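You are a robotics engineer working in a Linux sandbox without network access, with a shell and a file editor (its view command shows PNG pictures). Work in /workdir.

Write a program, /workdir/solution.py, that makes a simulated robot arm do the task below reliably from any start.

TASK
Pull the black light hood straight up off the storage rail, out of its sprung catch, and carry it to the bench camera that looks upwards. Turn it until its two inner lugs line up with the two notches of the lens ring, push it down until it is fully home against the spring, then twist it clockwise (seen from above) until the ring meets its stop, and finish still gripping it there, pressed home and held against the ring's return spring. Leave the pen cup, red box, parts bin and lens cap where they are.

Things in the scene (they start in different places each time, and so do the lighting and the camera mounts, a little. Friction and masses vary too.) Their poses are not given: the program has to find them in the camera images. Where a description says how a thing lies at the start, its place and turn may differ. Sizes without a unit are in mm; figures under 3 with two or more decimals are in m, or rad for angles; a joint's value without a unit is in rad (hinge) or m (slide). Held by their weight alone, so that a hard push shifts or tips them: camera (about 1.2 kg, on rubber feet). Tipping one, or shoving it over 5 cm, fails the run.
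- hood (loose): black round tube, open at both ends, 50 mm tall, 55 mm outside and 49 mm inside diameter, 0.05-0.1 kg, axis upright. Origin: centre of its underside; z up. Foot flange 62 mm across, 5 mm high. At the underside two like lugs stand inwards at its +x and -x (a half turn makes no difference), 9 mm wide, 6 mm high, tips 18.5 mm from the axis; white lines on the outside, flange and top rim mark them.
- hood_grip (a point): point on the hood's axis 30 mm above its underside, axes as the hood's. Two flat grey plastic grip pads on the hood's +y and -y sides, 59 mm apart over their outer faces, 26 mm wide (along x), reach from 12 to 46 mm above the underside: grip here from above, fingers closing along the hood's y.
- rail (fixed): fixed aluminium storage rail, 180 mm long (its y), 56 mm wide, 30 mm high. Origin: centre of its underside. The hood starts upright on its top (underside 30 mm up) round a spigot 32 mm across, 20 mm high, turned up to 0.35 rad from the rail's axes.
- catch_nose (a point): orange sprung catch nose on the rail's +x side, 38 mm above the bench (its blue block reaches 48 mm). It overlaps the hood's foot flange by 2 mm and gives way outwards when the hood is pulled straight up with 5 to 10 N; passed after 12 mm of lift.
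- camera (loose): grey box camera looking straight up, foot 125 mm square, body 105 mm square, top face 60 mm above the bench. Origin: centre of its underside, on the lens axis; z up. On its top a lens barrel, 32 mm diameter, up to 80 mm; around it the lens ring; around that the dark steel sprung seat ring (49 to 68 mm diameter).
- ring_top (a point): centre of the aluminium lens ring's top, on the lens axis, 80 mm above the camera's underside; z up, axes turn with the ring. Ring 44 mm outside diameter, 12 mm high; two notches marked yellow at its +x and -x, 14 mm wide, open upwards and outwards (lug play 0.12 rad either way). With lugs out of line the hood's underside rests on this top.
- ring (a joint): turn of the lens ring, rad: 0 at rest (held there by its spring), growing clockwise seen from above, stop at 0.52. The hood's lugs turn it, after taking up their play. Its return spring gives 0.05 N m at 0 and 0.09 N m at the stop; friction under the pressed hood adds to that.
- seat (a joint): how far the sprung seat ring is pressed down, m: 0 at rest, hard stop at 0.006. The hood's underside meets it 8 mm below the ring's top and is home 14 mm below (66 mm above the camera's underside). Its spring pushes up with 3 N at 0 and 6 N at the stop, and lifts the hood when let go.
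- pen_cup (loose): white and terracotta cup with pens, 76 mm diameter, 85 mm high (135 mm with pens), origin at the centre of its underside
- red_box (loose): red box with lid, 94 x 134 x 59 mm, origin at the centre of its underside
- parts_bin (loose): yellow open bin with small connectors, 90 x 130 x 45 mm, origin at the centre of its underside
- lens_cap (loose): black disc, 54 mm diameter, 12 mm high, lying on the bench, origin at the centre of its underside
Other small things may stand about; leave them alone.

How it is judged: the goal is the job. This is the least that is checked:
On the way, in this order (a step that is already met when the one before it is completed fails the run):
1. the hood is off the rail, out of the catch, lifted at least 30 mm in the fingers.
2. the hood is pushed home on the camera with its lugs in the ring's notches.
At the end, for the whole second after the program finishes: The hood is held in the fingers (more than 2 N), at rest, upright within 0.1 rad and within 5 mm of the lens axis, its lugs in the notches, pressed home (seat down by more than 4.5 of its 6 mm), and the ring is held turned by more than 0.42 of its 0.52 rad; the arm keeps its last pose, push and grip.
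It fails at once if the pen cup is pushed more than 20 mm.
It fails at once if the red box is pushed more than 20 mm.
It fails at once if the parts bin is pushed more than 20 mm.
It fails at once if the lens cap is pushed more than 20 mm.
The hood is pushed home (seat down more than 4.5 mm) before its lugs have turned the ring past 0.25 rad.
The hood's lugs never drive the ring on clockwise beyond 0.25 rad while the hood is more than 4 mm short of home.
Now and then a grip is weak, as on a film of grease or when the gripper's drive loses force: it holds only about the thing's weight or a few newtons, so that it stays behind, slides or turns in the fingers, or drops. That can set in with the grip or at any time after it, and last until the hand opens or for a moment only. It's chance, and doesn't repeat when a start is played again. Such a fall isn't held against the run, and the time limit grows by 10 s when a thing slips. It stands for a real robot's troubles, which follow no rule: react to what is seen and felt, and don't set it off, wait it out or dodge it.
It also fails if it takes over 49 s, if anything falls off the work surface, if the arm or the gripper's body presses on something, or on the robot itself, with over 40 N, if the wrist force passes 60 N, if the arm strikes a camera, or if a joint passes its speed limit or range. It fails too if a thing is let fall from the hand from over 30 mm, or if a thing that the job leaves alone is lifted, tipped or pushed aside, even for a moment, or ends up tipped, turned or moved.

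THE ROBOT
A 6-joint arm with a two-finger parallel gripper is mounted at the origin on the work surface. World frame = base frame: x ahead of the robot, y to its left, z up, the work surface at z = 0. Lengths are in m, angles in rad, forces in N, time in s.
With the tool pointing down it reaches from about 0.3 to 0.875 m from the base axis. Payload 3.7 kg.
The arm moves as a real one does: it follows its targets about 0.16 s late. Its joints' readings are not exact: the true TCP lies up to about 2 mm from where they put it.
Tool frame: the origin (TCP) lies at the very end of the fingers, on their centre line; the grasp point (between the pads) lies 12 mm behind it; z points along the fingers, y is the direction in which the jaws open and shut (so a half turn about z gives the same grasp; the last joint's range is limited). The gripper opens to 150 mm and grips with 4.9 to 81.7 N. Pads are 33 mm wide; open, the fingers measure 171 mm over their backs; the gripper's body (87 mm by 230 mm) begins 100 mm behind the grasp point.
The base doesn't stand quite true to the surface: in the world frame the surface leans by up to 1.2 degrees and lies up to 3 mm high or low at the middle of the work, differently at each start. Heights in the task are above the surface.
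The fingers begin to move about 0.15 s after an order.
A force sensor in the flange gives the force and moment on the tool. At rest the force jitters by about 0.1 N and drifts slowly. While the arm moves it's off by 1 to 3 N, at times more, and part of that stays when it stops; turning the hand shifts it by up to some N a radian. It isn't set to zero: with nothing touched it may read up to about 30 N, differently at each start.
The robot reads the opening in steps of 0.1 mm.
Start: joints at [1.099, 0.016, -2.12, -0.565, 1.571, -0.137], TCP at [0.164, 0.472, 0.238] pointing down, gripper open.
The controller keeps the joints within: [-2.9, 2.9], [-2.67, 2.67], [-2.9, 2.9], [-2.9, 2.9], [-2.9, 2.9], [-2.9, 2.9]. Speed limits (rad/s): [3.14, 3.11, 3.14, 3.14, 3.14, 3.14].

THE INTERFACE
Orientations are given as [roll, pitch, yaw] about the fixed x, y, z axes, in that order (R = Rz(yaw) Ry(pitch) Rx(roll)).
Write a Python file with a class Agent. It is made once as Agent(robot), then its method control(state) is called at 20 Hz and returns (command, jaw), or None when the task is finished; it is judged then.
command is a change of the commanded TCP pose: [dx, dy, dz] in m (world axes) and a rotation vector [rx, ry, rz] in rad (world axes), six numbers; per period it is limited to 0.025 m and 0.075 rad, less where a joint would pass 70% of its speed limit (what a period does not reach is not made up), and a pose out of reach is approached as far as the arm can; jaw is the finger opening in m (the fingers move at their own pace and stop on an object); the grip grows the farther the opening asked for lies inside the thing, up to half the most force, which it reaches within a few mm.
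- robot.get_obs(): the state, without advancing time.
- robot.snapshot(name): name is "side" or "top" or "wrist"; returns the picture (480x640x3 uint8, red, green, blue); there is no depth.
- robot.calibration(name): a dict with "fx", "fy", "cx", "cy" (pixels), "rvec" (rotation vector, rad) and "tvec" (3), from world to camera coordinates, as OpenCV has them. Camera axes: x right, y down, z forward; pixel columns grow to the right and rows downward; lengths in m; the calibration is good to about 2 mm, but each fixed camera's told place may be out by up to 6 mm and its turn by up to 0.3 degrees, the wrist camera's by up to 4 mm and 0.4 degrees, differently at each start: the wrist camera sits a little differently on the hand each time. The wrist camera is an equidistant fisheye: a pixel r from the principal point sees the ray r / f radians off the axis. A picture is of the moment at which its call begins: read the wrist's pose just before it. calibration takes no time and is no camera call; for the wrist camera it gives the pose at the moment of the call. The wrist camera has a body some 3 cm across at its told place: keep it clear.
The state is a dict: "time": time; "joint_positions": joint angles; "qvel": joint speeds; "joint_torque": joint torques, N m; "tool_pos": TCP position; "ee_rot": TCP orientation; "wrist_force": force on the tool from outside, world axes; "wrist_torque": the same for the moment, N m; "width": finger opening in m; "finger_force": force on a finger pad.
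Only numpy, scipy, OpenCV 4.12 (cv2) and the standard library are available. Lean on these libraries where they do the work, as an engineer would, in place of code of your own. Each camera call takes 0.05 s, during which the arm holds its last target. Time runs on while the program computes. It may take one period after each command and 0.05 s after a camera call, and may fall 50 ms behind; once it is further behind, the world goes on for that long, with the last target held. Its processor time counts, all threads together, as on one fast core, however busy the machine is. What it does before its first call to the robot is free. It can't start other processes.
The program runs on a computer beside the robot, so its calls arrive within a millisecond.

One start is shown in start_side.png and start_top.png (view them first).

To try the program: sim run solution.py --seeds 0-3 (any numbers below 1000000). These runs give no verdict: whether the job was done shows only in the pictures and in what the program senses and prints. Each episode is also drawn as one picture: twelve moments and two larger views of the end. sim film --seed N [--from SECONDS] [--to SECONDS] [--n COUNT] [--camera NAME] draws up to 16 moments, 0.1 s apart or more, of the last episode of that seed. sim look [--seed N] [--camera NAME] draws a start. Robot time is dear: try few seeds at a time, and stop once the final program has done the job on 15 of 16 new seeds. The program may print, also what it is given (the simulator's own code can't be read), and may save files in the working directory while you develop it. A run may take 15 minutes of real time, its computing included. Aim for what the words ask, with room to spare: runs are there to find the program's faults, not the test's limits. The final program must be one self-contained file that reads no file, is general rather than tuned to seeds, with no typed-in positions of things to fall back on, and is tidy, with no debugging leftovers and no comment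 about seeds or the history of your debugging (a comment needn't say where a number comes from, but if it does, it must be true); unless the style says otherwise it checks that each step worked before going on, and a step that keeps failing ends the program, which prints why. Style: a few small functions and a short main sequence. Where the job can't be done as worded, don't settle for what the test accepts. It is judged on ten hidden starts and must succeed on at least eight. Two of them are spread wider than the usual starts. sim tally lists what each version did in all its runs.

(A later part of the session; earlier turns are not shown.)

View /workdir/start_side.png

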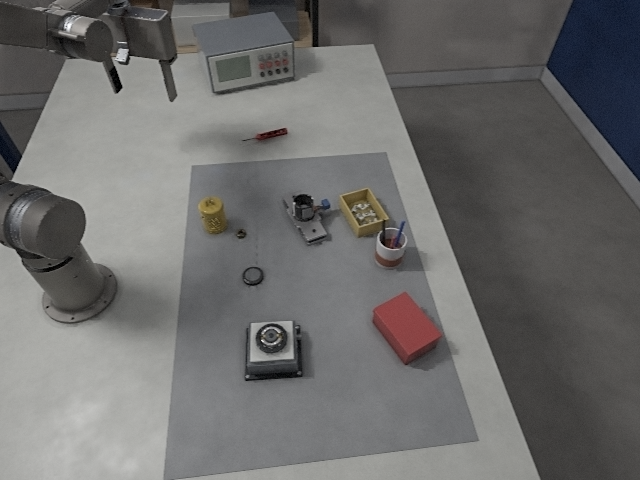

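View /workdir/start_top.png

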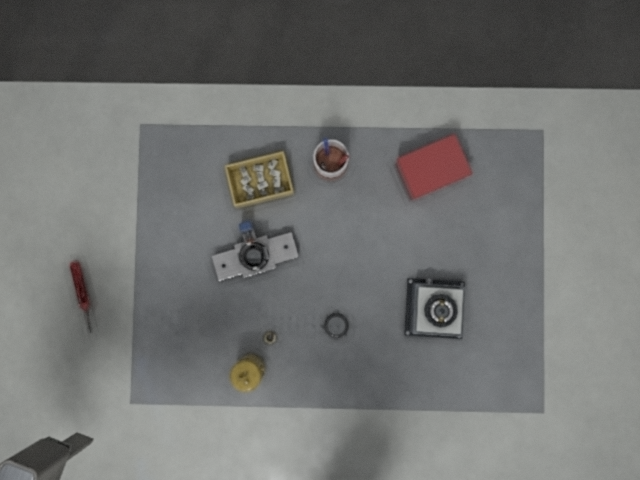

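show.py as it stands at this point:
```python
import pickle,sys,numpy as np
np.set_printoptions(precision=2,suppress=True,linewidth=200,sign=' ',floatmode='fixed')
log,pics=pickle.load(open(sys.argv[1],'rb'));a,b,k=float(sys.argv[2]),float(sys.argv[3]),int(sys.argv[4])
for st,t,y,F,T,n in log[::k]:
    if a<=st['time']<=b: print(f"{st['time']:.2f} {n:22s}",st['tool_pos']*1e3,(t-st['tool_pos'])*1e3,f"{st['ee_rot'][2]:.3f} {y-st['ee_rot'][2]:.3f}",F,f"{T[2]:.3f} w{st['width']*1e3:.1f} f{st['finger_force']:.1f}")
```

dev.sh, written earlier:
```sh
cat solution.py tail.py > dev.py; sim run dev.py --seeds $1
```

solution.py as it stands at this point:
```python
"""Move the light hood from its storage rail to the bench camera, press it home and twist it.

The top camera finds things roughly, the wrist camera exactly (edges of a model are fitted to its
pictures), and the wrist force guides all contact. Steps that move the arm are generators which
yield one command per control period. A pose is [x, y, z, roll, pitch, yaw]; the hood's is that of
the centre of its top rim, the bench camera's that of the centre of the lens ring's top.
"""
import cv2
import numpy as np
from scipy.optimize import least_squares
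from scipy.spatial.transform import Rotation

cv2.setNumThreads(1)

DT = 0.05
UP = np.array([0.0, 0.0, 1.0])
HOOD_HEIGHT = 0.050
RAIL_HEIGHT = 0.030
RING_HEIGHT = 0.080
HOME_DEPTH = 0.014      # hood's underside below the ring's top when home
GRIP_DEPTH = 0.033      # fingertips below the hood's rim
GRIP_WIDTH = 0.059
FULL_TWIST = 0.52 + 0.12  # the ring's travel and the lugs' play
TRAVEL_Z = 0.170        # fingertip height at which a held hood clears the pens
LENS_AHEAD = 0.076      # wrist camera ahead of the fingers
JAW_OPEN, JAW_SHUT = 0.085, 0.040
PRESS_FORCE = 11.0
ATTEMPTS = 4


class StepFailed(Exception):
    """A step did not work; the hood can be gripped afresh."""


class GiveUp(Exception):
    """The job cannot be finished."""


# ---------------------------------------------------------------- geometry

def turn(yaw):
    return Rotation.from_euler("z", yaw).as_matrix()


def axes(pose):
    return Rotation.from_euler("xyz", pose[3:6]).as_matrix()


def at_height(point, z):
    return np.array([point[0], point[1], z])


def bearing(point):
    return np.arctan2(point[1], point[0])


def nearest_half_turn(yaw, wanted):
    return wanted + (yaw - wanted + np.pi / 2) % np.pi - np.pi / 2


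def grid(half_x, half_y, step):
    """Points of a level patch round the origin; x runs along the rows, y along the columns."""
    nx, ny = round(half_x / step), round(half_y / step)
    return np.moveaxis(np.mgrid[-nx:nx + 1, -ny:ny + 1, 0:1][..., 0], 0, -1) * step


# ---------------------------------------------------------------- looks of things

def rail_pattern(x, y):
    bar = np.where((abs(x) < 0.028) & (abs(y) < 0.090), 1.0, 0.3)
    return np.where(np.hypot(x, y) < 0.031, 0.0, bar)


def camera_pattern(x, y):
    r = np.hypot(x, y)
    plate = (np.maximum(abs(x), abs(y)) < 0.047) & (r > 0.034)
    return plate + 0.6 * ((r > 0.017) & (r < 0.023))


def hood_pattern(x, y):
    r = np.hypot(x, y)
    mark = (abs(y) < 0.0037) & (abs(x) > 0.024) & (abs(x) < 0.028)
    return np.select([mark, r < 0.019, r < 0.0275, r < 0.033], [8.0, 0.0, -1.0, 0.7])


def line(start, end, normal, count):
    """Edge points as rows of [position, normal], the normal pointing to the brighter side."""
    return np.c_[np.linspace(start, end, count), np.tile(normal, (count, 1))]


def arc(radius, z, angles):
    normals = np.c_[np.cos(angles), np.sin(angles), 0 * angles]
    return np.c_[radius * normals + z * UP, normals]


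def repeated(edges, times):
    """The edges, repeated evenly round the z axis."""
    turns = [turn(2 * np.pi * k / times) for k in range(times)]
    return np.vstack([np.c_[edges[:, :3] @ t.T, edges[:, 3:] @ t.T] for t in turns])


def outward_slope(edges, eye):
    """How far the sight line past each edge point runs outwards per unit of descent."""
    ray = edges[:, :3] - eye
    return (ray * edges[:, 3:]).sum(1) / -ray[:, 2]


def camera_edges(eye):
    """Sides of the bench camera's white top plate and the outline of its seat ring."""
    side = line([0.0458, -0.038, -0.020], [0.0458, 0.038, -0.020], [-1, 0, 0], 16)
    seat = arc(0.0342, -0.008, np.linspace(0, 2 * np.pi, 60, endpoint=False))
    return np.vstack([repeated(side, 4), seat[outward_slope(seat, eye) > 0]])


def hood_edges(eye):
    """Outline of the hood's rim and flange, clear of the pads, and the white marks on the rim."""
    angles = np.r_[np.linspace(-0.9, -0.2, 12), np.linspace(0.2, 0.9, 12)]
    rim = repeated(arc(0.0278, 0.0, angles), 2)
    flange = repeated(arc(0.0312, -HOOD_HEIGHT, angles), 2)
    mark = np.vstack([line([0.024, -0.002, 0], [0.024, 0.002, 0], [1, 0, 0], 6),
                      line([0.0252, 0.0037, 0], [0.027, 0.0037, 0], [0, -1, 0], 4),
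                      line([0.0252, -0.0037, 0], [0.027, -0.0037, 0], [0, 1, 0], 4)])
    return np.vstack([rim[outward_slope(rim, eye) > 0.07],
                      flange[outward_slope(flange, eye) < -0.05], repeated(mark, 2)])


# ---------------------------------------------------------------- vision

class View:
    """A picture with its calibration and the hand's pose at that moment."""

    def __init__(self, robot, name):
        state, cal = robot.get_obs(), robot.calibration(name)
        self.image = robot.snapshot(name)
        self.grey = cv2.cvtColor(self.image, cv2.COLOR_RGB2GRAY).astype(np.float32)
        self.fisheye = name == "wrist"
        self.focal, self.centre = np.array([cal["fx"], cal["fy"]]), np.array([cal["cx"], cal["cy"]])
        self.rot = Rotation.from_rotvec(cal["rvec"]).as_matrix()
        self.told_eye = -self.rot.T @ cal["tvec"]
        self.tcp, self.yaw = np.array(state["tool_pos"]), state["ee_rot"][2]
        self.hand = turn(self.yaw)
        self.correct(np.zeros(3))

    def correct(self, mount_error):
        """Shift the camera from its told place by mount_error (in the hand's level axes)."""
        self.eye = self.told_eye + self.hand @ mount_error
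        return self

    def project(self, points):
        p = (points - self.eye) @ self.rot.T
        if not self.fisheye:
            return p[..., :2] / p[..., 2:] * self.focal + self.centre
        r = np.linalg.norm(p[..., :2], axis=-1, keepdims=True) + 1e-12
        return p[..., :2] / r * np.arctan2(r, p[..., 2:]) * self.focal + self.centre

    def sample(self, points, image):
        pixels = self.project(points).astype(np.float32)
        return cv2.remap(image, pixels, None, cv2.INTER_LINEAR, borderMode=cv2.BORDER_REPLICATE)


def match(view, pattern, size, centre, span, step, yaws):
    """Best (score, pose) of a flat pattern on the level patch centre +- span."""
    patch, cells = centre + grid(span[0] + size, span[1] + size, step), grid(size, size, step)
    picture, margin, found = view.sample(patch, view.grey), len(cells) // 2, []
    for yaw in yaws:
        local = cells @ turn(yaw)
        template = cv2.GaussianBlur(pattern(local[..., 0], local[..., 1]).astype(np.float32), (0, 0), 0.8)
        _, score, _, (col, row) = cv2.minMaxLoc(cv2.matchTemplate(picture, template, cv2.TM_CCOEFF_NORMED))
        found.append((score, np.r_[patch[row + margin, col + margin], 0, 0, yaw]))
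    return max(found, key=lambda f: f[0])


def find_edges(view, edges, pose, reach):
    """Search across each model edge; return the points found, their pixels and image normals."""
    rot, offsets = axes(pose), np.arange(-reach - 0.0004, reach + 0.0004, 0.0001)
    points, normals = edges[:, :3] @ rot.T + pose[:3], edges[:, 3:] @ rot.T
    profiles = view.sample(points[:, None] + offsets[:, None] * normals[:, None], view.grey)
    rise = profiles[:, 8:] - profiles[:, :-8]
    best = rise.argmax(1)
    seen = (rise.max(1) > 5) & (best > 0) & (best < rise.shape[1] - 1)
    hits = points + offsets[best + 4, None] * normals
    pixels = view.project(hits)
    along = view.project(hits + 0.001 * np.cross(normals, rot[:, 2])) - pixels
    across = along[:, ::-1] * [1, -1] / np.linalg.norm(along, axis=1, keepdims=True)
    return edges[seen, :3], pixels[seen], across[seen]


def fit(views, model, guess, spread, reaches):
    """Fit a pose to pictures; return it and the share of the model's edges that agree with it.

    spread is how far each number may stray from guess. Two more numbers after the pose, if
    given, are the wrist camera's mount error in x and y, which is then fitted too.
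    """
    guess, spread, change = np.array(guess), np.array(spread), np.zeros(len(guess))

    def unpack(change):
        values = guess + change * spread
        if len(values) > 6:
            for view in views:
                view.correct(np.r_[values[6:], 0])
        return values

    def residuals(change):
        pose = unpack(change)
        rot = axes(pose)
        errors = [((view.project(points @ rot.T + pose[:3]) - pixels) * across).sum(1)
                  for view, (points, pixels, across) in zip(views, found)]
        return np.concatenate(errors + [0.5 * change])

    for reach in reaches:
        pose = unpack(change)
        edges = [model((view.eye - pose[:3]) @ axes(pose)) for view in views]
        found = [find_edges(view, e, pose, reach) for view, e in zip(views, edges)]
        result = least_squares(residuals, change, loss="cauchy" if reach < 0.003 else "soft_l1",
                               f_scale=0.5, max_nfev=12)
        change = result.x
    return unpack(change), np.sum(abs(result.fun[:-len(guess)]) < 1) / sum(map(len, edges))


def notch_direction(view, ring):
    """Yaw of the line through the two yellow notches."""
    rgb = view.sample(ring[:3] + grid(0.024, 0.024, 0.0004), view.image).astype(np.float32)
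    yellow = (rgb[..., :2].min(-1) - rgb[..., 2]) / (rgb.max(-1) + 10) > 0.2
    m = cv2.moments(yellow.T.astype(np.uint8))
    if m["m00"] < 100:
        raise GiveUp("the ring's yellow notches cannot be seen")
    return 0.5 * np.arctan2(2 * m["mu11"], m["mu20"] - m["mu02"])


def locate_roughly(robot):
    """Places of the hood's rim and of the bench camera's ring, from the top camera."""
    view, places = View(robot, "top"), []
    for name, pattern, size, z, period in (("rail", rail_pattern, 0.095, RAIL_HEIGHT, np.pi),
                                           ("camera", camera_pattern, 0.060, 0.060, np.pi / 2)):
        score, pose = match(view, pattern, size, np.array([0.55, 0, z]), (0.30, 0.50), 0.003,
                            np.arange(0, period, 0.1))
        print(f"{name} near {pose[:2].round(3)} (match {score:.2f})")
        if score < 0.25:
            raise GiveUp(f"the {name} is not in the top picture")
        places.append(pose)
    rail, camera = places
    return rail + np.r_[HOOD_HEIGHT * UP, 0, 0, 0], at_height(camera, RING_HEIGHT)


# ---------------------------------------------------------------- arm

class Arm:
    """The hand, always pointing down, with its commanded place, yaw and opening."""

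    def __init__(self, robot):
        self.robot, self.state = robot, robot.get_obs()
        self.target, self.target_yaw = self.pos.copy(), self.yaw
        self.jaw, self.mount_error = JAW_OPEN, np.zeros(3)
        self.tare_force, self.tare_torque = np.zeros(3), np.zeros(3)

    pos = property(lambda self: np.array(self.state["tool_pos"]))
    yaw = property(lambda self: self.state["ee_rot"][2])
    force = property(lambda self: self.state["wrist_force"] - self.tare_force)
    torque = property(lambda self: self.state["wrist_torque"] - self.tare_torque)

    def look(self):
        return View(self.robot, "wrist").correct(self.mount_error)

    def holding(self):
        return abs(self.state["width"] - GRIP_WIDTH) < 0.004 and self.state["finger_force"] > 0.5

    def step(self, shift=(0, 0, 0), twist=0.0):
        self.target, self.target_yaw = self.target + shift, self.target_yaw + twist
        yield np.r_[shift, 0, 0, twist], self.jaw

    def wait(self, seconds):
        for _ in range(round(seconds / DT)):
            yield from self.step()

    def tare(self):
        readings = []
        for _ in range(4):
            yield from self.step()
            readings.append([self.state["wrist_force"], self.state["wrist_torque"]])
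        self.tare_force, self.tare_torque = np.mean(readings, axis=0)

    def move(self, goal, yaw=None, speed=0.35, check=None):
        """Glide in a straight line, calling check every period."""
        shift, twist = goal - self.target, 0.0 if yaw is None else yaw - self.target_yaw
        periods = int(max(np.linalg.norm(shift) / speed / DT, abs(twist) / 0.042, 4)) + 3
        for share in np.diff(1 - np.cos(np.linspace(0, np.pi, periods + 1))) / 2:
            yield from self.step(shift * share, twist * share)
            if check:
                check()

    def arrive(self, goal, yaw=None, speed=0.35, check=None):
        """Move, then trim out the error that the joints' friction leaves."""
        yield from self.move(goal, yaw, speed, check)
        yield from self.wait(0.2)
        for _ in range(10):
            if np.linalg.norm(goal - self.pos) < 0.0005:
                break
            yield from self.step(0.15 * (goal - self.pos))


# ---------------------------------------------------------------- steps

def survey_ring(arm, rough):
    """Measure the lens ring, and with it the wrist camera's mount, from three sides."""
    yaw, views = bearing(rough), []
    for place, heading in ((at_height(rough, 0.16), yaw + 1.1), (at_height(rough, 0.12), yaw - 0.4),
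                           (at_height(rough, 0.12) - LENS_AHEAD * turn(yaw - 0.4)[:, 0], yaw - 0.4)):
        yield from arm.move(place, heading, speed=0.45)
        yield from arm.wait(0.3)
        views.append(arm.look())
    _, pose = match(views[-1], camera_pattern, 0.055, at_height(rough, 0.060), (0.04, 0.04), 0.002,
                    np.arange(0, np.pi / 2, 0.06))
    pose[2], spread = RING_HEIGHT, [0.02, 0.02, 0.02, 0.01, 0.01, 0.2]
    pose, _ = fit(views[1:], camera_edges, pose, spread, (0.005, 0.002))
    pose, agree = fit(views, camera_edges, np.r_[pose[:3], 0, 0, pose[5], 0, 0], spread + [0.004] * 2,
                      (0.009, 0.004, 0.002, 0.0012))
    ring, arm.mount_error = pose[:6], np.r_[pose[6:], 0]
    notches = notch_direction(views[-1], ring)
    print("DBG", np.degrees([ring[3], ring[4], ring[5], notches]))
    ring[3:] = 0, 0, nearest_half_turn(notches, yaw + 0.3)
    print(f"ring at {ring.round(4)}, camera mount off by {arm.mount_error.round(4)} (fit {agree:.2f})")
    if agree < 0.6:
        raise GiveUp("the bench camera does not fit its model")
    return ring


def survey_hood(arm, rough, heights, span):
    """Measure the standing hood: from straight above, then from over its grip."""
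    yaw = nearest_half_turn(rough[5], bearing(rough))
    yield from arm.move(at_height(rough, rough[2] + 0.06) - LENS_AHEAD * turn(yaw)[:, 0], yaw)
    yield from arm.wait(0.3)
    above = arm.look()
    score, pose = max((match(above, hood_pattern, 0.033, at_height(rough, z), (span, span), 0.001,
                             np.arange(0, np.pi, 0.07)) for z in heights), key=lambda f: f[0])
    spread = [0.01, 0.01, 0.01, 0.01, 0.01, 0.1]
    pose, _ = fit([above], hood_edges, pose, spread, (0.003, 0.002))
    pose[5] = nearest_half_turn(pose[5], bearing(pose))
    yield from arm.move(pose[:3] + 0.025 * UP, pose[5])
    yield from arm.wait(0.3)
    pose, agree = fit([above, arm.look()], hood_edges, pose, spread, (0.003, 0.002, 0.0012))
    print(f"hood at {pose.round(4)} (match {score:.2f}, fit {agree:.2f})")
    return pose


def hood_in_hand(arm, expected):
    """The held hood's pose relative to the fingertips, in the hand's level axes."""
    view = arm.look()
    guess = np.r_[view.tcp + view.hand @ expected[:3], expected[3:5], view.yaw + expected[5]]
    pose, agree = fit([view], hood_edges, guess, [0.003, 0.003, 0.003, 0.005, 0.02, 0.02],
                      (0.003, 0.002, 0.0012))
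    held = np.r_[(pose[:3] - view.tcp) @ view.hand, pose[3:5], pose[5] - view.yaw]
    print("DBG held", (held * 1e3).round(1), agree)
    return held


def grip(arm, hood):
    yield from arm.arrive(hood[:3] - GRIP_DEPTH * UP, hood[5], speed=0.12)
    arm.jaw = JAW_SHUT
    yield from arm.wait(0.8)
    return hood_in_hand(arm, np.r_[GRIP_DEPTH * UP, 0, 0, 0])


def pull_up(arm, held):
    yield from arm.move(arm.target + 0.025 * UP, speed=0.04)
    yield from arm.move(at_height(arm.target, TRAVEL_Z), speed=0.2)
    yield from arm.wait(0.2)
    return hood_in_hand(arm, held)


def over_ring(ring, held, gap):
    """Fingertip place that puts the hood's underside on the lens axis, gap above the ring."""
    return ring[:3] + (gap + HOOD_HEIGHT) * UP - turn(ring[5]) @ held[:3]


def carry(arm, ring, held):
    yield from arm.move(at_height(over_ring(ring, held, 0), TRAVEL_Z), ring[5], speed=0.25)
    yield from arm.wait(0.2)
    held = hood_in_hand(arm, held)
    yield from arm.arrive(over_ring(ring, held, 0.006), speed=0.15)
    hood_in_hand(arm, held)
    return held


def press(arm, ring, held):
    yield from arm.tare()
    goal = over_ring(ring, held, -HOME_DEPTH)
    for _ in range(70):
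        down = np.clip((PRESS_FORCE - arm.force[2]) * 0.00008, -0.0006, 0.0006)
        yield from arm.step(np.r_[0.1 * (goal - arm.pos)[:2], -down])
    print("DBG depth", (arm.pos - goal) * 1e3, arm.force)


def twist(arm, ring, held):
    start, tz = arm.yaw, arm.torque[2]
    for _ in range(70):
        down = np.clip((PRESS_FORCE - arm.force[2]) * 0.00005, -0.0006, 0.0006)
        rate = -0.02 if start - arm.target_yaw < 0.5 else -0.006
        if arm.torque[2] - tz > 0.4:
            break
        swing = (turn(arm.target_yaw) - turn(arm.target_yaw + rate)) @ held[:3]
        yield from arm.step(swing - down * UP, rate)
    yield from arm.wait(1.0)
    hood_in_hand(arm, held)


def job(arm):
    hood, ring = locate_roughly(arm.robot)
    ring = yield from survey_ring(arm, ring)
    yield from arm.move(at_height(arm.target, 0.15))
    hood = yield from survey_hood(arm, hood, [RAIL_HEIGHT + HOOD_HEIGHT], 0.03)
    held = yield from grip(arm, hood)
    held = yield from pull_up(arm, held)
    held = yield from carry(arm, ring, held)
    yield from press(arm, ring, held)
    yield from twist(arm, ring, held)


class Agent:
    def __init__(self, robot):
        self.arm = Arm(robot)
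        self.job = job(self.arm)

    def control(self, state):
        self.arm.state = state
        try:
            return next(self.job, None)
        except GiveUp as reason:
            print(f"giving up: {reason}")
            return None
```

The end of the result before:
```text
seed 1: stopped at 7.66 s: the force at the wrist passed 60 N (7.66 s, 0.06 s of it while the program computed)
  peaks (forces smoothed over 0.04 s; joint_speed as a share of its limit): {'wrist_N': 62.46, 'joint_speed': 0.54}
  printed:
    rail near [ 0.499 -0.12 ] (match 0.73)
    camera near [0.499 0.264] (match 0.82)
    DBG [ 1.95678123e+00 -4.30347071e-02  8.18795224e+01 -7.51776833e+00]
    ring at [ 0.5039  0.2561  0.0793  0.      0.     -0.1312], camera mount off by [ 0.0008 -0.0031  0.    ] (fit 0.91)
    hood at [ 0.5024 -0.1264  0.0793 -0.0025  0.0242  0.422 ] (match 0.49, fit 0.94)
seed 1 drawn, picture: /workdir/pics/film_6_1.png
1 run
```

```bash
cd /workdir; sim film --seed 1 --from 6.6 --to 7.7 --n 6 --camera wrist
```

View /workdir/pics/film_6_1.png

```text
picture: /workdir/pics/part_0_1.png
```

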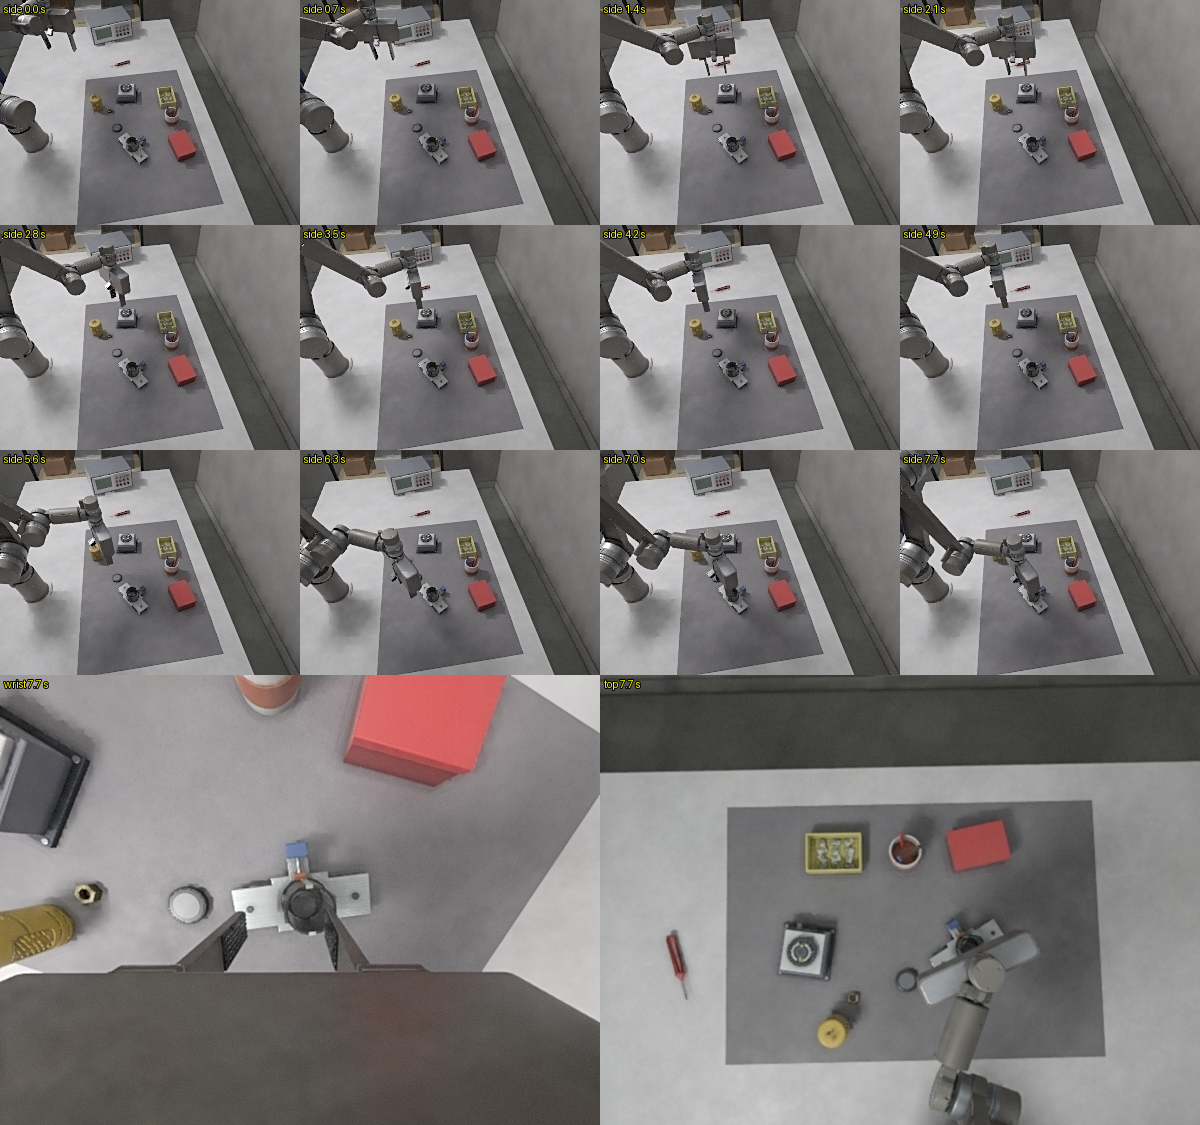

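```bash
cd /workdir; python3 - <<'E'
s=open('solution.py').read()
a=s.index('    def move(self');b=s.index('# ---------------------------------------------------------------- steps')
s=s[:a]+'''    def move(self, goal, yaw=None, speed=0.45, check=None):
        """Glide in a straight line at up to speed, calling check every period."""
        shift, twist = goal - self.target, 0.0 if yaw is None else yaw - self.target_yaw
        periods = int(np.pi / 2 * max(np.linalg.norm(shift) / speed / DT, abs(twist) / 0.065)) + 4
        for share in np.diff(1 - np.cos(np.linspace(0, np.pi, periods + 1))) / 2:
            yield from self.step(shift * share, twist * share)
            if check:
                check()

    def visit(self, goal, yaw=None, speed=0.45, check=None):
        """Move and come to rest, making up for any part of the way the controller left out."""
        for _ in range(3):
            yield from self.move(goal, yaw, speed, check)
            yield from self.wait(0.3)
            if np.linalg.norm(self.pos - goal) < 0.005 and abs(wrap(self.yaw - self.target_yaw)) < 0.02:
                return
            self.target, self.target_yaw = self.pos, self.target_yaw + wrap(self.yaw - self.target_yaw)
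        raise GiveUp(f"the arm cannot reach {goal.round(3)}")

    def trim(self, goal):
        """Take out the small error that the joints' friction leaves."""
        for _ in range(10):
            if np.linalg.norm(goal - self.pos) < 0.0005:
                break
            yield from self.step(0.15 * (goal - self.pos))


'''+s[b:]
s=s.replace('def nearest_half','def wrap(angle):\n    return (angle + np.pi) % (2 * np.pi) - np.pi\n\n\ndef nearest_half')
s=s.replace("""arm.move(place, heading, speed=0.45)
        yield from arm.wait(0.3)""","arm.visit(place, heading)")
import re
s=re.sub(r"arm\.move\((.*)\)\n    yield from arm.wait\(0\.[23]\)",r"arm.visit(\1)",s)
s=s.replace("arm.arrive(hood[:3] - GRIP_DEPTH * UP, hood[5], speed=0.12)","arm.visit(hood[:3] - GRIP_DEPTH * UP, hood[5], speed=0.12)\n    yield from arm.trim(hood[:3] - GRIP_DEPTH * UP)")
s=s.replace("arm.arrive(over_ring(ring, held, 0.006), speed=0.15)","arm.visit(over_ring(ring, held, 0.006), speed=0.2)\n    yield from arm.trim(over_ring(ring, held, 0.006))")
s=s.replace("speed=0.25","speed=0.35").replace("speed=0.04","speed=0.06")
open('solution.py','w').write(s)
E
sh dev.sh 1; python3 show.py $(ls -t d/r*|head -1) 7 30 2
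```

```text
seed 1: ran (25.2 s, 0.05 s of it while the program computed)
  peaks (forces smoothed over 0.04 s; joint_speed as a share of its limit): {'wrist_N': 15.27, 'joint_speed': 0.42}
  printed:
    rail near [ 0.499 -0.12 ] (match 0.73)
    camera near [0.499 0.264] (match 0.82)
    DBG [ 1.42802756e+00 -4.25339540e-02  8.19353054e+01 -8.32124473e+00]
    ring at [ 0.5039  0.2561  0.0796  0.      0.     -0.1452], camera mount off by [ 0.0011 -0.0031  0.    ] (fit 0.98)
    hood at [ 0.5027 -0.1263  0.0797  0.0057  0.0359  0.4249] (match 0.51, fit 0.95)
    DBG held [-0.8 -0.  32.2  5.9 21.1 -0.9] 0.972972972972973
    DBG held [ 1.9 -0.4 35.3 11.6 70.1 -0.1] 0.8873239436619719
    DBG held [-0.6  0.2 26.2  9.9 57.9  9.8] 0.8055555555555556
    DBG held [-4.1  0.8 21.5  4.3  6.3  3.4] 0.9054054054054054
    DBG depth [ 0.27047239  0.08597034 -7.35250332] [-1.45231904 -1.98673714 15.50500447]
    DBG held [ -5.4   0.8  20.4  -0.5 -35.3  -1. ] 0.8
    /workdir/d/r2342668.pkl
seed 1 drawn, picture: /workdir/pics/film_7_1.png
1 run
7.05 survey_hood/visit/move [ 431.41 -136.35  140.86] [  0.89 -20.09  -0.86] 0.478 0.022 [-0.93 -7.04 -3.45] -0.099 w84.9 f0.0
7.15 survey_hood/visit/wait [ 431.70 -148.69  140.65] [ 0.61 -7.75 -0.65] 0.490 0.010 [-2.27 -5.76 -2.38] -0.086 w84.9 f0.0
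7.25 survey_hood/visit/wait [ 431.99 -153.84  140.66] [ 0.31 -2.60 -0.66] 0.496 0.004 [-2.35 -6.78 -2.72] -0.103 w84.9 f0.0
7.35 survey_hood/visit/wait [ 432.27 -154.94  140.74] [ 0.04 -1.49 -0.74] 0.499 0.001 [-2.53 -6.63 -2.33] -0.085 w84.9 f0.0
7.50 survey_hood/visit/move [ 432.51 -155.24  140.83] [ 8.01  2.34 -5.15] 0.501 -0.009 [-2.50 -6.11 -2.06] -0.101 w84.9 f0.0
7.60 survey_hood/visit/move [ 433.62 -155.07  139.97] [ 27.71  11.14 -15.21] 0.498 -0.027 [-3.32 -6.57 -2.39] -0.102 w84.9 f0.0
7.70 survey_hood/visit/move [ 443.46 -151.93  136.07] [ 41.52  18.19 -23.75] 0.485 -0.039 [-3.60 -7.83 -1.12] -0.088 w84.9 f0.0
7.80 survey_hood/visit/move [ 461.88 -144.39  126.52] [ 38.54  17.30 -22.31] 0.467 -0.036 [-3.81 -7.29 -0.18] -0.093 w84.9 f0.0
7.90 survey_hood/visit/wait [ 482.10 -135.24  114.60] [ 20.45   9.06 -11.50] 0.449 -0.020 [-2.05 -6.29 -2.32] -0.097 w84.9 f0.0
8.00 survey_hood/visit/wait [ 495.48 -128.55  105.80] [ 7.07  2.37 -2.70] 0.438 -0.009 [-1.52 -5.57 -2.51] -0.092 w84.9 f0.0
8.10 survey_hood/visit/wait [ 500.19 -126.14  103.18] [ 2.35 -0.04 -0.08] 0.433 -0.004 [-2.53 -6.14 -2.22] -0.117 w84.9 f0.0
8.20 grip/visit/move        [ 501.69 -125.96  103.84] [ 0.86 -0.22 -1.16] 0.430 -0.001 [-2.14 -5.77 -2.52] -0.100 w84.9 f0.0
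8.35 grip/visit/move        [ 502.44 -126.15  104.39] [ 0.12 -0.03 -5.07] 0.428 0.000 [-2.75 -6.54 -2.39] -0.094 w84.9 f0.0
8.45 grip/visit/move        [ 503.26 -126.32  104.12] [ -0.70   0.11 -11.09] 0.428 0.000 [-2.40 -6.13 -2.57] -0.099 w84.9 f0.0
8.55 grip/visit/move        [ 504.08 -126.48  101.14] [ -1.50   0.25 -16.60] 0.428 -0.001 [-2.58 -5.98 -1.47] -0.090 w84.9 f0.0
8.65 grip/visit/move        [ 503.66 -126.20   94.40] [ -1.06  -0.06 -19.51] 0.428 -0.001 [-2.61 -6.35 -2.02] -0.095 w84.9 f0.0
8.75 grip/visit/move        [ 503.12 -125.94   85.47] [ -0.50  -0.35 -20.23] 0.427 -0.001 [-1.68 -6.25 -2.02] -0.081 w84.9 f0.0
8.85 grip/visit/move        [ 502.93 -125.87   75.87] [ -0.29  -0.44 -19.11] 0.427 -0.001 [-1.97 -6.96 -1.73] -0.099 w84.9 f0.0
8.95 grip/visit/move        [ 502.76 -125.80   66.30] [ -0.11  -0.53 -15.84] 0.426 -0.001 [-2.66 -6.26 -3.05] -0.102 w84.9 f0.0
9.05 grip/visit/move        [ 502.54 -125.70   57.75] [  0.12  -0.64 -10.63] 0.426 -0.001 [-1.23 -6.45 -2.81] -0.106 w84.9 f0.0
9.15 grip/visit/wait        [ 502.42 -125.64   51.49] [ 0.24 -0.70 -4.80] 0.425 -0.000 [-1.92 -6.73 -1.70] -0.106 w84.9 f0.0
9.25 grip/visit/wait        [ 502.49 -125.70   48.28] [ 0.17 -0.65 -1.60] 0.425 -0.000 [-1.71 -6.05 -2.21] -0.115 w84.9 f0.0
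9.35 grip/visit/wait        [ 502.85 -125.83   47.71] [-0.19 -0.51 -1.03] 0.425 -0.000 [-2.43 -6.20 -2.17] -0.093 w84.9 f0.0
9.45 grip/trim              [ 503.19 -125.97   47.95] [-0.61 -0.43 -1.46] 0.425 0.000 [-2.43 -6.23 -2.12] -0.104 w84.9 f0.0
9.55 grip/trim              [ 503.22 -125.98   47.99] [-0.81 -0.53 -1.88] 0.425 -0.000 [-2.16 -6.07 -2.25] -0.096 w84.9 f0.0
9.65 grip/trim              [ 503.10 -125.91   47.65] [-0.84 -0.72 -1.87] 0.425 -0.000 [-2.11 -6.40 -2.08] -0.103 w84.9 f0.0
9.75 grip/trim              [ 502.85 -125.83   47.09] [-0.67 -0.95 -1.48] 0.425 -0.000 [-2.23 -6.16 -1.56] -0.081 w84.9 f0.0
9.85 grip/trim              [ 502.67 -125.75   46.63] [-0.50 -1.21 -1.03] 0.425 -0.000 [-2.72 -6.31 -1.83] -0.098 w84.9 f0.0
9.95 grip/wait              [ 502.59 -125.75   46.40] [-0.41 -1.30 -0.77] 0.426 -0.001 [-2.78 -6.32 -2.26] -0.099 w84.9 f0.0
10.05 grip/wait              [ 502.52 -126.02   46.35] [-0.34 -1.03 -0.72] 0.426 -0.001 [-2.41 -6.13 -1.88] -0.103 w84.9 f0.0
10.15 grip/wait              [ 502.45 -126.27   46.34] [-0.27 -0.78 -0.71] 0.425 -0.000 [-2.36 -6.37 -1.97] -0.102 w81.2 f0.0
10.25 grip/wait              [ 502.44 -126.40   46.36] [-0.27 -0.65 -0.74] 0.425 -0.000 [-2.27 -6.58 -2.19] -0.094 w65.9 f0.0
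10.35 grip/wait              [ 502.42 -126.48   46.35] [-0.24 -0.57 -0.73] 0.425 -0.000 [-2.44 -6.35 -1.96] -0.107 w58.9 f40.8
10.45 grip/wait              [ 502.42 -126.50   46.37] [-0.24 -0.55 -0.75] 0.425 -0.000 [-2.12 -5.95 -1.91] -0.100 w58.9 f40.8
10.55 grip/wait              [ 502.39 -126.51   46.34] [-0.22 -0.54 -0.72] 0.425 -0.000 [-1.93 -6.09 -1.93] -0.098 w58.9 f40.8
10.65 grip/wait              [ 502.40 -126.53   46.36] [-0.23 -0.52 -0.73] 0.425 0.000 [-2.17 -6.08 -1.77] -0.113 w58.9 f40.8
10.75 pull_up/move           [ 502.40 -126.53   46.37] [-0.22 -0.52 -0.53] 0.425 -0.000 [-2.01 -5.98 -1.90] -0.102 w58.9 f40.8
10.90 pull_up/move           [ 502.40 -126.54   46.36] [-0.23 -0.51  1.14] 0.425 0.000 [-2.02 -6.19 -1.85] -0.102 w58.9 f40.8
11.00 pull_up/move           [ 502.33 -126.50   46.34] [-0.15 -0.54  4.26] 0.425 -0.000 [-1.97 -6.97 -2.90] -0.101 w58.9 f40.8
11.10 pull_up/move           [ 501.43 -126.16   47.07] [ 0.74 -0.89  7.64] 0.425 0.000 [-2.30 -6.34 -3.71] -0.094 w58.9 f40.8
11.20 pull_up/move           [ 500.98 -126.35   49.95] [ 1.20 -0.70  9.33] 0.425 0.000 [-4.02 -7.77 -7.14] -0.106 w58.9 f40.8
11.30 pull_up/move           [ 501.34 -126.72   54.50] [ 0.84 -0.33  9.20] 0.425 0.000 [-4.53 -7.29 -4.61] -0.105 w58.9 f40.8
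11.40 pull_up/move           [ 502.74 -126.71   60.06] [-0.56 -0.33  7.31] 0.425 0.000 [-1.63 -6.65 -4.05] -0.103 w58.9 f40.8
11.50 pull_up/move           [ 502.93 -126.81   64.62] [-0.75 -0.24  5.17] 0.425 0.000 [-2.05 -6.76 -3.85] -0.100 w58.9 f40.8
11.60 pull_up/move           [ 502.82 -126.76   68.11] [-0.64 -0.29  2.51] 0.425 0.000 [-2.59 -6.13 -3.88] -0.097 w58.9 f40.8
11.70 pull_up/visit/move     [ 502.75 -126.73   70.36] [-0.57 -0.32  2.96] 0.425 0.000 [-2.50 -6.85 -4.25] -0.101 w58.9 f40.8
11.80 pull_up/visit/move     [ 502.41 -126.61   71.45] [-0.23 -0.44  9.66] 0.425 0.000 [-2.25 -6.59 -4.47] -0.094 w58.9 f40.8
11.90 pull_up/visit/move     [ 501.72 -126.36   74.09] [ 0.46 -0.69 19.05] 0.425 0.000 [-2.25 -6.27 -3.95] -0.100 w58.9 f40.8
12.00 pull_up/visit/move     [ 501.66 -126.38   81.53] [ 0.51 -0.67 26.58] 0.425 0.000 [-1.20 -7.51 -5.14] -0.099 w58.9 f40.8
12.10 pull_up/visit/move     [ 501.96 -126.48   93.29] [ 0.22 -0.57 31.12] 0.425 0.000 [-0.98 -5.66 -5.70] -0.092 w58.9 f40.8
12.20 pull_up/visit/move     [ 502.23 -126.59  107.90] [-0.05 -0.46 32.37] 0.425 0.000 [-2.31 -5.65 -3.37] -0.090 w58.9 f40.8
12.30 pull_up/visit/move     [ 502.59 -126.75  124.06] [-0.42 -0.30 29.91] 0.425 0.000 [-1.37 -6.47 -2.86] -0.106 w58.9 f40.8
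12.40 pull_up/visit/move     [ 502.91 -126.86  139.92] [-0.74 -0.19 24.09] 0.425 0.000 [-1.76 -7.13 -2.61] -0.099 w58.9 f40.8
12.50 pull_up/visit/move     [ 503.13 -126.95  153.77] [-0.95 -0.10 15.55] 0.425 0.000 [-2.93 -6.11 -2.05] -0.100 w58.9 f40.8
12.60 pull_up/visit/wait     [ 503.26 -126.99  164.10] [-1.08 -0.06  5.90] 0.425 0.000 [-2.45 -5.80 -2.62] -0.084 w58.9 f40.8
12.70 pull_up/visit/wait     [ 503.22 -126.98  169.58] [-1.04 -0.07  0.42] 0.425 0.000 [-2.55 -6.24 -2.11] -0.092 w58.9 f40.8
12.80 pull_up/visit/wait     [ 502.56 -126.75  170.36] [-0.39 -0.30 -0.36] 0.425 0.000 [-2.38 -6.36 -3.47] -0.096 w58.9 f40.8
12.90 carry/visit/move       [ 502.04 -126.54  169.96] [ 0.14  0.14  0.04] 0.425 -0.001 [-1.82 -6.08 -3.68] -0.093 w58.9 f40.8
13.05 carry/visit/move       [ 502.11 -126.58  170.06] [ 0.07  5.40 -0.06] 0.425 -0.008 [-2.28 -6.61 -3.50] -0.102 w58.9 f40.8
13.15 carry/visit/move       [ 502.48 -125.32  170.47] [-0.31 14.44 -0.47] 0.422 -0.021 [-2.52 -6.92 -3.21] -0.103 w58.9 f40.8
13.25 carry/visit/move       [ 502.80 -120.10  170.90] [-0.63 24.30 -0.90] 0.413 -0.034 [-0.95 -6.24 -2.87] -0.114 w58.9 f40.8
13.35 carry/visit/move       [ 502.30 -109.70  170.51] [-0.14 33.37 -0.51] 0.398 -0.048 [-1.50 -7.61 -3.67] -0.103 w58.9 f40.8
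13.45 carry/visit/move       [502.35 -95.03 170.54] [-0.18 42.02 -0.54] 0.376 -0.061 [-2.93 -8.47 -2.77] -0.106 w58.9 f40.8
13.55 carry/visit/move       [502.43 -76.01 170.55] [-0.28 49.54 -0.55] 0.348 -0.073 [-2.56 -6.62 -2.76] -0.105 w58.9 f40.8
13.65 carry/visit/move       [502.54 -53.14 170.62] [-0.39 55.69 -0.62] 0.314 -0.082 [-1.37 -7.11 -4.30] -0.098 w58.9 f40.8
13.75 carry/visit/move       [502.60 -27.06 170.64] [-0.45 60.34 -0.64] 0.276 -0.089 [-1.13 -7.56 -3.00] -0.103 w58.9 f40.8
13.85 carry/visit/move       [ 502.69    1.53  170.70] [-0.55 63.33 -0.70] 0.234 -0.094 [-1.86 -6.09 -5.44] -0.108 w58.9 f40.8
13.95 carry/visit/move       [ 502.25   31.92  170.91] [-0.11 64.54 -0.91] 0.189 -0.096 [-4.30 -5.84 -3.73] -0.099 w58.9 f40.8
14.05 carry/visit/move       [ 502.69   63.15  171.62] [-0.56 64.03 -1.62] 0.143 -0.096 [-2.83 -7.91 -1.80] -0.115 w58.9 f40.8
14.15 carry/visit/move       [ 502.77   94.49  171.76] [-0.64 61.71 -1.76] 0.097 -0.093 [-1.76 -6.41 -2.77] -0.122 w58.9 f40.8
14.25 carry/visit/move       [ 502.68  125.04  171.72] [-0.56 57.70 -1.72] 0.052 -0.088 [-3.91 -7.51 -0.87] -0.125 w58.9 f40.8
14.35 carry/visit/move       [ 502.58  153.99  171.72] [-0.47 52.08 -1.72] 0.010 -0.080 [-3.91 -6.07 -2.80] -0.115 w58.9 f40.8
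14.45 carry/visit/move       [ 502.47  180.55  171.72] [-0.36 44.98 -1.72] -0.029 -0.070 [-5.43 -4.03 -4.12] -0.117 w58.9 f40.8
14.55 carry/visit/move       [ 502.36  204.00  171.71] [-0.25 36.62 -1.71] -0.063 -0.058 [-4.58 -4.82 -3.83] -0.119 w58.9 f40.8
14.65 carry/visit/move       [ 502.19  223.67  171.64] [-0.09 27.24 -1.64] -0.092 -0.044 [-3.98 -6.00 -3.26] -0.123 w58.9 f40.8
14.75 carry/visit/move       [ 502.08  239.04  171.62] [ 0.02 17.09 -1.62] -0.115 -0.030 [-3.64 -5.56 -4.28] -0.126 w58.9 f40.8
14.85 carry/visit/wait       [ 501.98  249.65  171.57] [ 0.12  7.13 -1.57] -0.130 -0.015 [-4.33 -4.65 -2.54] -0.107 w58.9 f40.8
14.95 carry/visit/wait       [ 502.02  255.08  171.38] [ 0.08  1.70 -1.38] -0.139 -0.006 [-4.86 -5.54 -3.60] -0.115 w58.9 f40.8
15.05 carry/visit/wait       [ 502.11  256.54  171.08] [-0.01  0.24 -1.08] -0.143 -0.002 [-4.61 -5.70 -3.53] -0.127 w58.9 f40.8
15.15 carry/visit/move       [ 502.24  256.68  170.91] [-0.11  0.09 -1.80] -0.145 -0.000 [-4.54 -6.58 -3.53] -0.124 w58.9 f40.8
15.30 carry/visit/move       [ 502.39  256.77  170.77] [ 0.02 -0.11 -8.39] -0.146 0.001 [-4.79 -6.04 -3.58] -0.124 w58.9 f40.8
15.40 carry/visit/move       [ 503.05  257.13  169.49] [ -0.17  -0.66 -19.05] -0.146 0.000 [-3.93 -5.88 -2.50] -0.120 w58.9 f40.8
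15.50 carry/visit/move       [ 503.88  257.45  163.45] [ -0.43  -1.21 -27.42] -0.146 0.000 [-3.61 -5.67 -2.70] -0.100 w58.9 f40.8
15.60 carry/visit/move       [ 503.65  257.35  151.55] [  0.34  -1.33 -29.09] -0.146 0.000 [-5.05 -5.98 -3.12] -0.120 w58.9 f40.8
15.70 carry/visit/move       [ 503.56  257.33  137.50] [  0.81  -1.46 -24.66] -0.145 -0.000 [-5.02 -6.49 -4.09] -0.117 w58.9 f40.8
15.80 carry/visit/move       [ 503.43  257.15  124.06] [  1.08  -1.34 -14.70] -0.145 -0.001 [-4.10 -5.47 -4.60] -0.123 w58.9 f40.8
15.90 carry/visit/wait       [ 503.25  256.80  114.19] [ 1.25 -0.99 -4.83] -0.144 -0.001 [-4.46 -5.36 -5.05] -0.092 w58.9 f40.8
16.00 carry/visit/wait       [ 503.66  256.59  110.35] [ 0.85 -0.79 -0.99] -0.145 -0.001 [-4.54 -6.11 -3.51] -0.126 w58.9 f40.8
16.10 carry/visit/wait       [ 504.65  256.64  110.52] [-0.14 -0.83 -1.16] -0.145 -0.000 [-4.73 -6.06 -2.78] -0.129 w58.9 f40.8
16.20 carry/trim             [ 505.04  256.60  110.79] [-0.68 -1.04 -1.85] -0.145 -0.000 [-5.02 -5.80 -3.12] -0.114 w58.9 f40.8
16.30 carry/trim             [ 505.02  256.41  110.71] [-0.81 -1.04 -2.17] -0.145 -0.000 [-4.76 -5.50 -3.10] -0.120 w58.9 f40.8
16.40 carry/trim             [ 504.87  256.16  110.31] [-0.79 -0.93 -2.10] -0.145 -0.000 [-4.55 -5.91 -3.12] -0.124 w58.9 f40.8
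16.50 press/tare             [ 504.59  255.88  109.63] [-0.54 -0.68 -1.51] -0.145 0.000 [-4.65 -5.78 -3.22] -0.118 w58.9 f40.8
16.65 press/tare             [ 504.35  255.68  108.99] [-0.30 -0.48 -0.87] -0.145 0.000 [-4.51 -5.35 -2.94] -0.094 w58.9 f40.8
16.75 press                  [ 504.34  255.69  108.92] [-0.27 -0.47 -1.40] -0.145 0.000 [-0.17  0.06  0.31] 0.000 w58.9 f40.8
16.85 press                  [ 504.39  255.71  108.89] [-0.30 -0.48 -2.57] -0.145 0.000 [-0.00  0.03  0.04] -0.001 w58.9 f40.8
16.95 press                  [ 504.49  255.73  108.34] [-0.38 -0.48 -3.22] -0.145 0.000 [-0.21 -0.27  0.32] -0.012 w58.9 f40.8
17.05 press                  [ 504.40  255.70  107.12] [-0.28 -0.43 -3.21] -0.145 0.000 [ 0.28 -0.14  0.18] -0.001 w58.9 f40.8
17.15 press                  [ 504.33  255.69  105.82] [-0.18 -0.39 -3.10] -0.145 0.000 [ 0.54  0.47 -0.08] 0.006 w58.9 f40.8
17.25 press                  [ 504.35  255.69  104.61] [-0.16 -0.37 -3.09] -0.145 0.000 [ 0.33  0.31 -0.23] -0.000 w58.9 f40.8
17.35 press                  [ 504.40  255.74  103.45] [-0.19 -0.41 -3.14] -0.145 -0.000 [ 0.55 -0.02 -0.88] 0.003 w58.9 f40.8
17.45 press                  [ 504.45  255.74  102.26] [-0.23 -0.39 -3.15] -0.145 -0.000 [ 0.43  0.30  0.19] -0.002 w58.9 f40.8
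17.55 press                  [ 504.52  255.76  101.11] [-0.29 -0.40 -3.20] -0.145 -0.000 [ 0.54  0.17 -0.48] -0.000 w58.9 f40.8
17.65 press                  [ 504.50  255.77   99.90] [-0.28 -0.40 -3.18] -0.145 0.000 [ 0.24 -0.16 -0.35] 0.005 w58.9 f40.8
17.75 press                  [ 504.53  255.76   98.72] [-0.31 -0.38 -3.20] -0.145 0.000 [ 0.59  0.33  0.01] 0.018 w58.9 f40.8
17.85 press                  [ 504.53  255.76   97.52] [-0.31 -0.37 -3.20] -0.145 0.000 [ 0.93  0.62  0.16] 0.013 w58.9 f40.8
17.95 press                  [ 504.52  255.77   96.30] [-0.31 -0.37 -3.19] -0.145 -0.000 [ 0.35  0.44 -0.15] 0.001 w58.9 f40.8
18.05 press                  [ 504.55  255.77   95.14] [-0.34 -0.36 -3.23] -0.145 0.000 [ 0.45  0.40 -0.08] -0.005 w58.9 f40.8
18.15 press                  [ 504.54  255.78   93.92] [-0.33 -0.36 -3.20] -0.145 -0.000 [ 0.62 -0.07 -0.16] -0.008 w58.9 f40.8
18.25 press                  [ 504.52  255.82   92.73] [-0.32 -0.40 -3.22] -0.145 -0.000 [ 0.85 -0.52  0.40] -0.003 w58.9 f40.8
18.35 press                  [ 504.54  255.82   91.53] [-0.34 -0.40 -3.21] -0.145 -0.000 [ 0.76 -0.32  0.26] 0.001 w58.9 f40.8
18.45 press                  [ 504.52  255.79   90.32] [-0.33 -0.37 -3.20] -0.145 0.000 [-0.21 -0.05  0.14] -0.002 w58.9 f40.8
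18.55 press                  [ 504.51  255.78   89.12] [-0.32 -0.36 -3.20] -0.145 0.000 [ 0.08 -0.13  0.14] -0.003 w58.9 f40.8
18.65 press                  [ 504.68  255.82   88.08] [-0.51 -0.39 -3.37] -0.145 0.000 [-0.04 -0.37  2.40] -0.020 w58.9 f40.8
18.75 press                  [ 504.92  255.94   87.20] [-0.83 -0.54 -3.68] -0.145 0.000 [ 0.10 -0.90  3.33] -0.023 w58.9 f40.8
18.85 press                  [ 504.89  255.92   86.00] [-0.87 -0.55 -3.66] -0.146 0.000 [ 0.68 -0.24  3.81] -0.023 w58.9 f40.8
18.95 press                  [ 504.87  255.90   84.79] [-0.92 -0.55 -3.55] -0.146 0.000 [ 0.83 -0.60  3.92] -0.020 w58.9 f40.8
19.05 press                  [ 504.80  255.90   83.64] [-0.92 -0.56 -3.46] -0.146 0.000 [ 0.81 -0.17  4.48] -0.007 w58.9 f40.8
19.15 press                  [ 504.79  255.89   82.55] [-0.97 -0.56 -3.36] -0.146 0.000 [ 0.93 -0.55  4.86] 0.003 w58.9 f40.8
19.25 press                  [ 505.19  255.96   82.01] [-1.46 -0.66 -2.54] -0.145 0.000 [-1.40 -2.08 14.47] -0.023 w58.9 f40.8
19.35 press                  [ 505.63  256.11   82.01] [-2.12 -0.87 -1.85] -0.145 0.000 [-1.83 -1.74 15.55] -0.025 w58.9 f40.8
19.45 press                  [ 505.66  256.13   82.01] [-2.38 -0.95 -1.12] -0.145 0.000 [-1.10 -2.14 15.78] -0.018 w58.9 f40.8
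19.55 press                  [ 505.60  256.13   82.07] [-2.54 -1.02 -0.69] -0.145 0.000 [ 0.03 -1.05 12.36] -0.019 w58.9 f40.8
19.65 press                  [ 505.24  256.05   82.21] [-2.35 -0.99 -1.35] -0.145 0.000 [ 2.25  0.28  7.10] 0.020 w58.9 f40.8
19.75 press                  [ 504.82  255.94   82.22] [-2.01 -0.90 -1.96] -0.145 0.000 [ 2.02  0.02  7.39] 0.027 w58.9 f40.8
19.85 press                  [ 504.72  255.88   82.16] [-1.96 -0.86 -2.20] -0.145 0.000 [ 2.62  0.36  9.32] 0.017 w58.9 f40.8
19.95 press                  [ 504.72  255.90   82.20] [-2.00 -0.90 -2.62] -0.145 0.000 [ 2.36  0.35  8.62] 0.027 w58.9 f40.8
20.05 press                  [ 504.70  255.88   82.19] [-2.02 -0.89 -3.02] -0.145 0.000 [ 1.99  0.19  8.68] 0.021 w58.9 f40.8
20.15 press                  [ 504.77  255.89   82.08] [-2.13 -0.93 -2.79] -0.145 0.000 [-0.53 -1.40 13.07] 0.004 w58.9 f40.8
20.25 twist                  [ 504.78  255.89   82.01] [-2.18 -0.95 -2.15] -0.145 -0.020 [-1.45 -1.99 15.51] -0.002 w58.9 f40.8
20.35 twist                  [ 504.84  255.89   82.05] [-2.25 -0.96 -1.80] -0.148 -0.057 [ 0.41 -1.32 14.64] 0.045 w58.9 f40.8
20.45 twist                  [ 504.87  255.85   82.06] [-2.29 -0.95 -1.52] -0.171 -0.074 [ 2.16 -0.71 13.68] 0.057 w58.9 f40.8
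20.55 twist                  [ 504.86  255.82   82.16] [-2.30 -0.94 -1.43] -0.205 -0.080 [ 1.78 -1.35 12.30] 0.073 w58.9 f40.8
20.65 twist                  [ 504.68  255.51   82.14] [-2.13 -0.65 -1.28] -0.243 -0.082 [ 0.58 -2.75 12.35] 0.099 w58.9 f40.8
20.75 twist                  [ 504.53  255.42   82.18] [-2.00 -0.58 -1.24] -0.282 -0.083 [ 0.52 -2.31 11.07] 0.106 w58.9 f40.8
20.85 twist                  [ 504.44  255.37   82.21] [-1.92 -0.55 -1.32] -0.322 -0.083 [ 0.81 -2.11  9.97] 0.115 w58.9 f40.8
20.95 twist                  [ 504.40  255.35   82.22] [-1.90 -0.55 -1.46] -0.362 -0.083 [ 0.74 -1.97 10.01] 0.121 w58.9 f40.8
21.05 twist                  [ 504.40  255.34   82.21] [-1.92 -0.56 -1.47] -0.402 -0.083 [ 0.45 -2.04 10.99] 0.107 w58.9 f40.8
21.15 twist                  [ 504.41  255.33   82.22] [-1.94 -0.56 -1.49] -0.442 -0.083 [ 0.13 -2.06 10.44] 0.124 w58.9 f40.8
21.25 twist                  [ 504.42  255.31   82.21] [-1.97 -0.56 -1.47] -0.482 -0.083 [-0.64 -2.10 11.44] 0.139 w58.9 f40.8
21.35 twist                  [ 504.39  255.27   82.21] [-1.96 -0.54 -1.27] -0.522 -0.083 [-1.35 -1.73 13.11] 0.152 w58.9 f40.8
21.45 twist                  [ 504.37  255.27   82.25] [-1.96 -0.55 -1.08] -0.562 -0.083 [-1.16 -1.95 12.87] 0.143 w58.9 f40.8
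21.55 twist                  [ 504.28  255.24   82.31] [-1.89 -0.53 -1.09] -0.602 -0.070 [-0.55 -0.57 11.42] 0.144 w58.9 f40.8
21.65 twist                  [ 504.17  255.20   82.33] [-1.78 -0.50 -1.19] -0.640 -0.044 [-0.08 -0.50 10.02] 0.130 w58.9 f40.8
21.75 twist                  [ 504.16  255.21   82.35] [-1.78 -0.51 -1.30] -0.664 -0.032 [-0.31 -0.84 10.08] 0.142 w58.9 f40.8
21.85 twist                  [ 504.15  255.20   82.34] [-1.78 -0.51 -1.33] -0.680 -0.027 [-0.14 -0.57 10.74] 0.160 w58.9 f40.8
21.95 twist                  [ 504.14  255.20   82.33] [-1.76 -0.51 -1.34] -0.693 -0.026 [-0.53 -0.71 10.58] 0.140 w58.9 f40.8
22.05 twist                  [ 504.14  255.19   82.35] [-1.78 -0.51 -1.38] -0.706 -0.026 [-0.26 -1.11 10.89] 0.146 w58.9 f40.8
22.15 twist                  [ 504.12  255.19   82.33] [-1.76 -0.50 -1.33] -0.718 -0.026 [-0.60 -0.60 11.31] 0.160 w58.9 f40.8
22.25 twist                  [ 504.13  255.19   82.35] [-1.78 -0.51 -1.27] -0.730 -0.025 [-0.25 -0.73 11.74] 0.150 w58.9 f40.8
22.35 twist                  [ 504.13  255.20   82.35] [-1.78 -0.52 -1.15] -0.742 -0.025 [-0.90 -1.03 12.38] 0.155 w58.9 f40.8
22.45 twist                  [ 504.12  255.18   82.36] [-1.78 -0.51 -1.08] -0.754 -0.025 [-0.97 -0.82 11.50] 0.158 w58.9 f40.8
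22.55 twist                  [ 504.08  255.17   82.39] [-1.75 -0.51 -1.15] -0.766 -0.025 [-0.65 -0.29 10.28] 0.157 w58.9 f40.8
22.65 twist                  [ 504.06  255.17   82.41] [-1.73 -0.51 -1.22] -0.778 -0.026 [-0.94 -0.27 10.45] 0.192 w58.9 f40.8
22.75 twist                  [ 504.03  255.15   82.38] [-1.71 -0.50 -1.25] -0.789 -0.026 [-0.59 -0.39 10.49] 0.295 w58.9 f40.8
22.85 twist/wait             [ 504.02  255.16   82.39] [-1.70 -0.51 -1.26] -0.801 -0.020 [-0.34 -0.53 10.99] 0.414 w58.9 f40.8
22.95 twist/wait             [ 504.00  255.12   82.36] [-1.68 -0.47 -1.23] -0.812 -0.009 [-0.45 -0.01 12.11] 0.543 w58.9 f40.8
23.05 twist/wait             [ 503.98  255.14   82.34] [-1.66 -0.48 -1.21] -0.817 -0.004 [-1.12  0.02 11.64] 0.588 w58.9 f40.8
23.15 twist/wait             [ 503.98  255.15   82.37] [-1.66 -0.49 -1.23] -0.819 -0.003 [-1.40 -0.30 12.15] 0.592 w58.9 f40.8
23.25 twist/wait             [ 504.01  255.14   82.36] [-1.69 -0.48 -1.23] -0.819 -0.002 [-1.04 -0.47 12.08] 0.612 w58.9 f40.8
23.35 twist/wait             [ 503.99  255.13   82.37] [-1.68 -0.47 -1.24] -0.819 -0.002 [-1.06 -0.29 12.05] 0.607 w58.9 f40.8
23.45 twist/wait             [ 504.01  255.13   82.37] [-1.69 -0.47 -1.24] -0.819 -0.002 [-1.00 -0.04 12.06] 0.606 w58.9 f40.8
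23.55 twist/wait             [ 504.01  255.14   82.39] [-1.70 -0.49 -1.26] -0.819 -0.002 [-0.83 -0.19 12.24] 0.612 w58.9 f40.8
23.65 twist/wait             [ 504.00  255.13   82.37] [-1.68 -0.47 -1.24] -0.819 -0.002 [-1.22 -0.38 11.96] 0.616 w58.9 f40.8
23.75 twist/wait             [ 503.99  255.15   82.37] [-1.68 -0.49 -1.24] -0.819 -0.002 [-0.98 -0.11 11.97] 0.610 w58.9 f40.8
23.85                        [ 503.98  255.14   82.35] [-1.67 -0.48 -1.22] -0.819 -0.002 [-0.92 -0.45 12.08] 0.606 w58.9 f40.8
```

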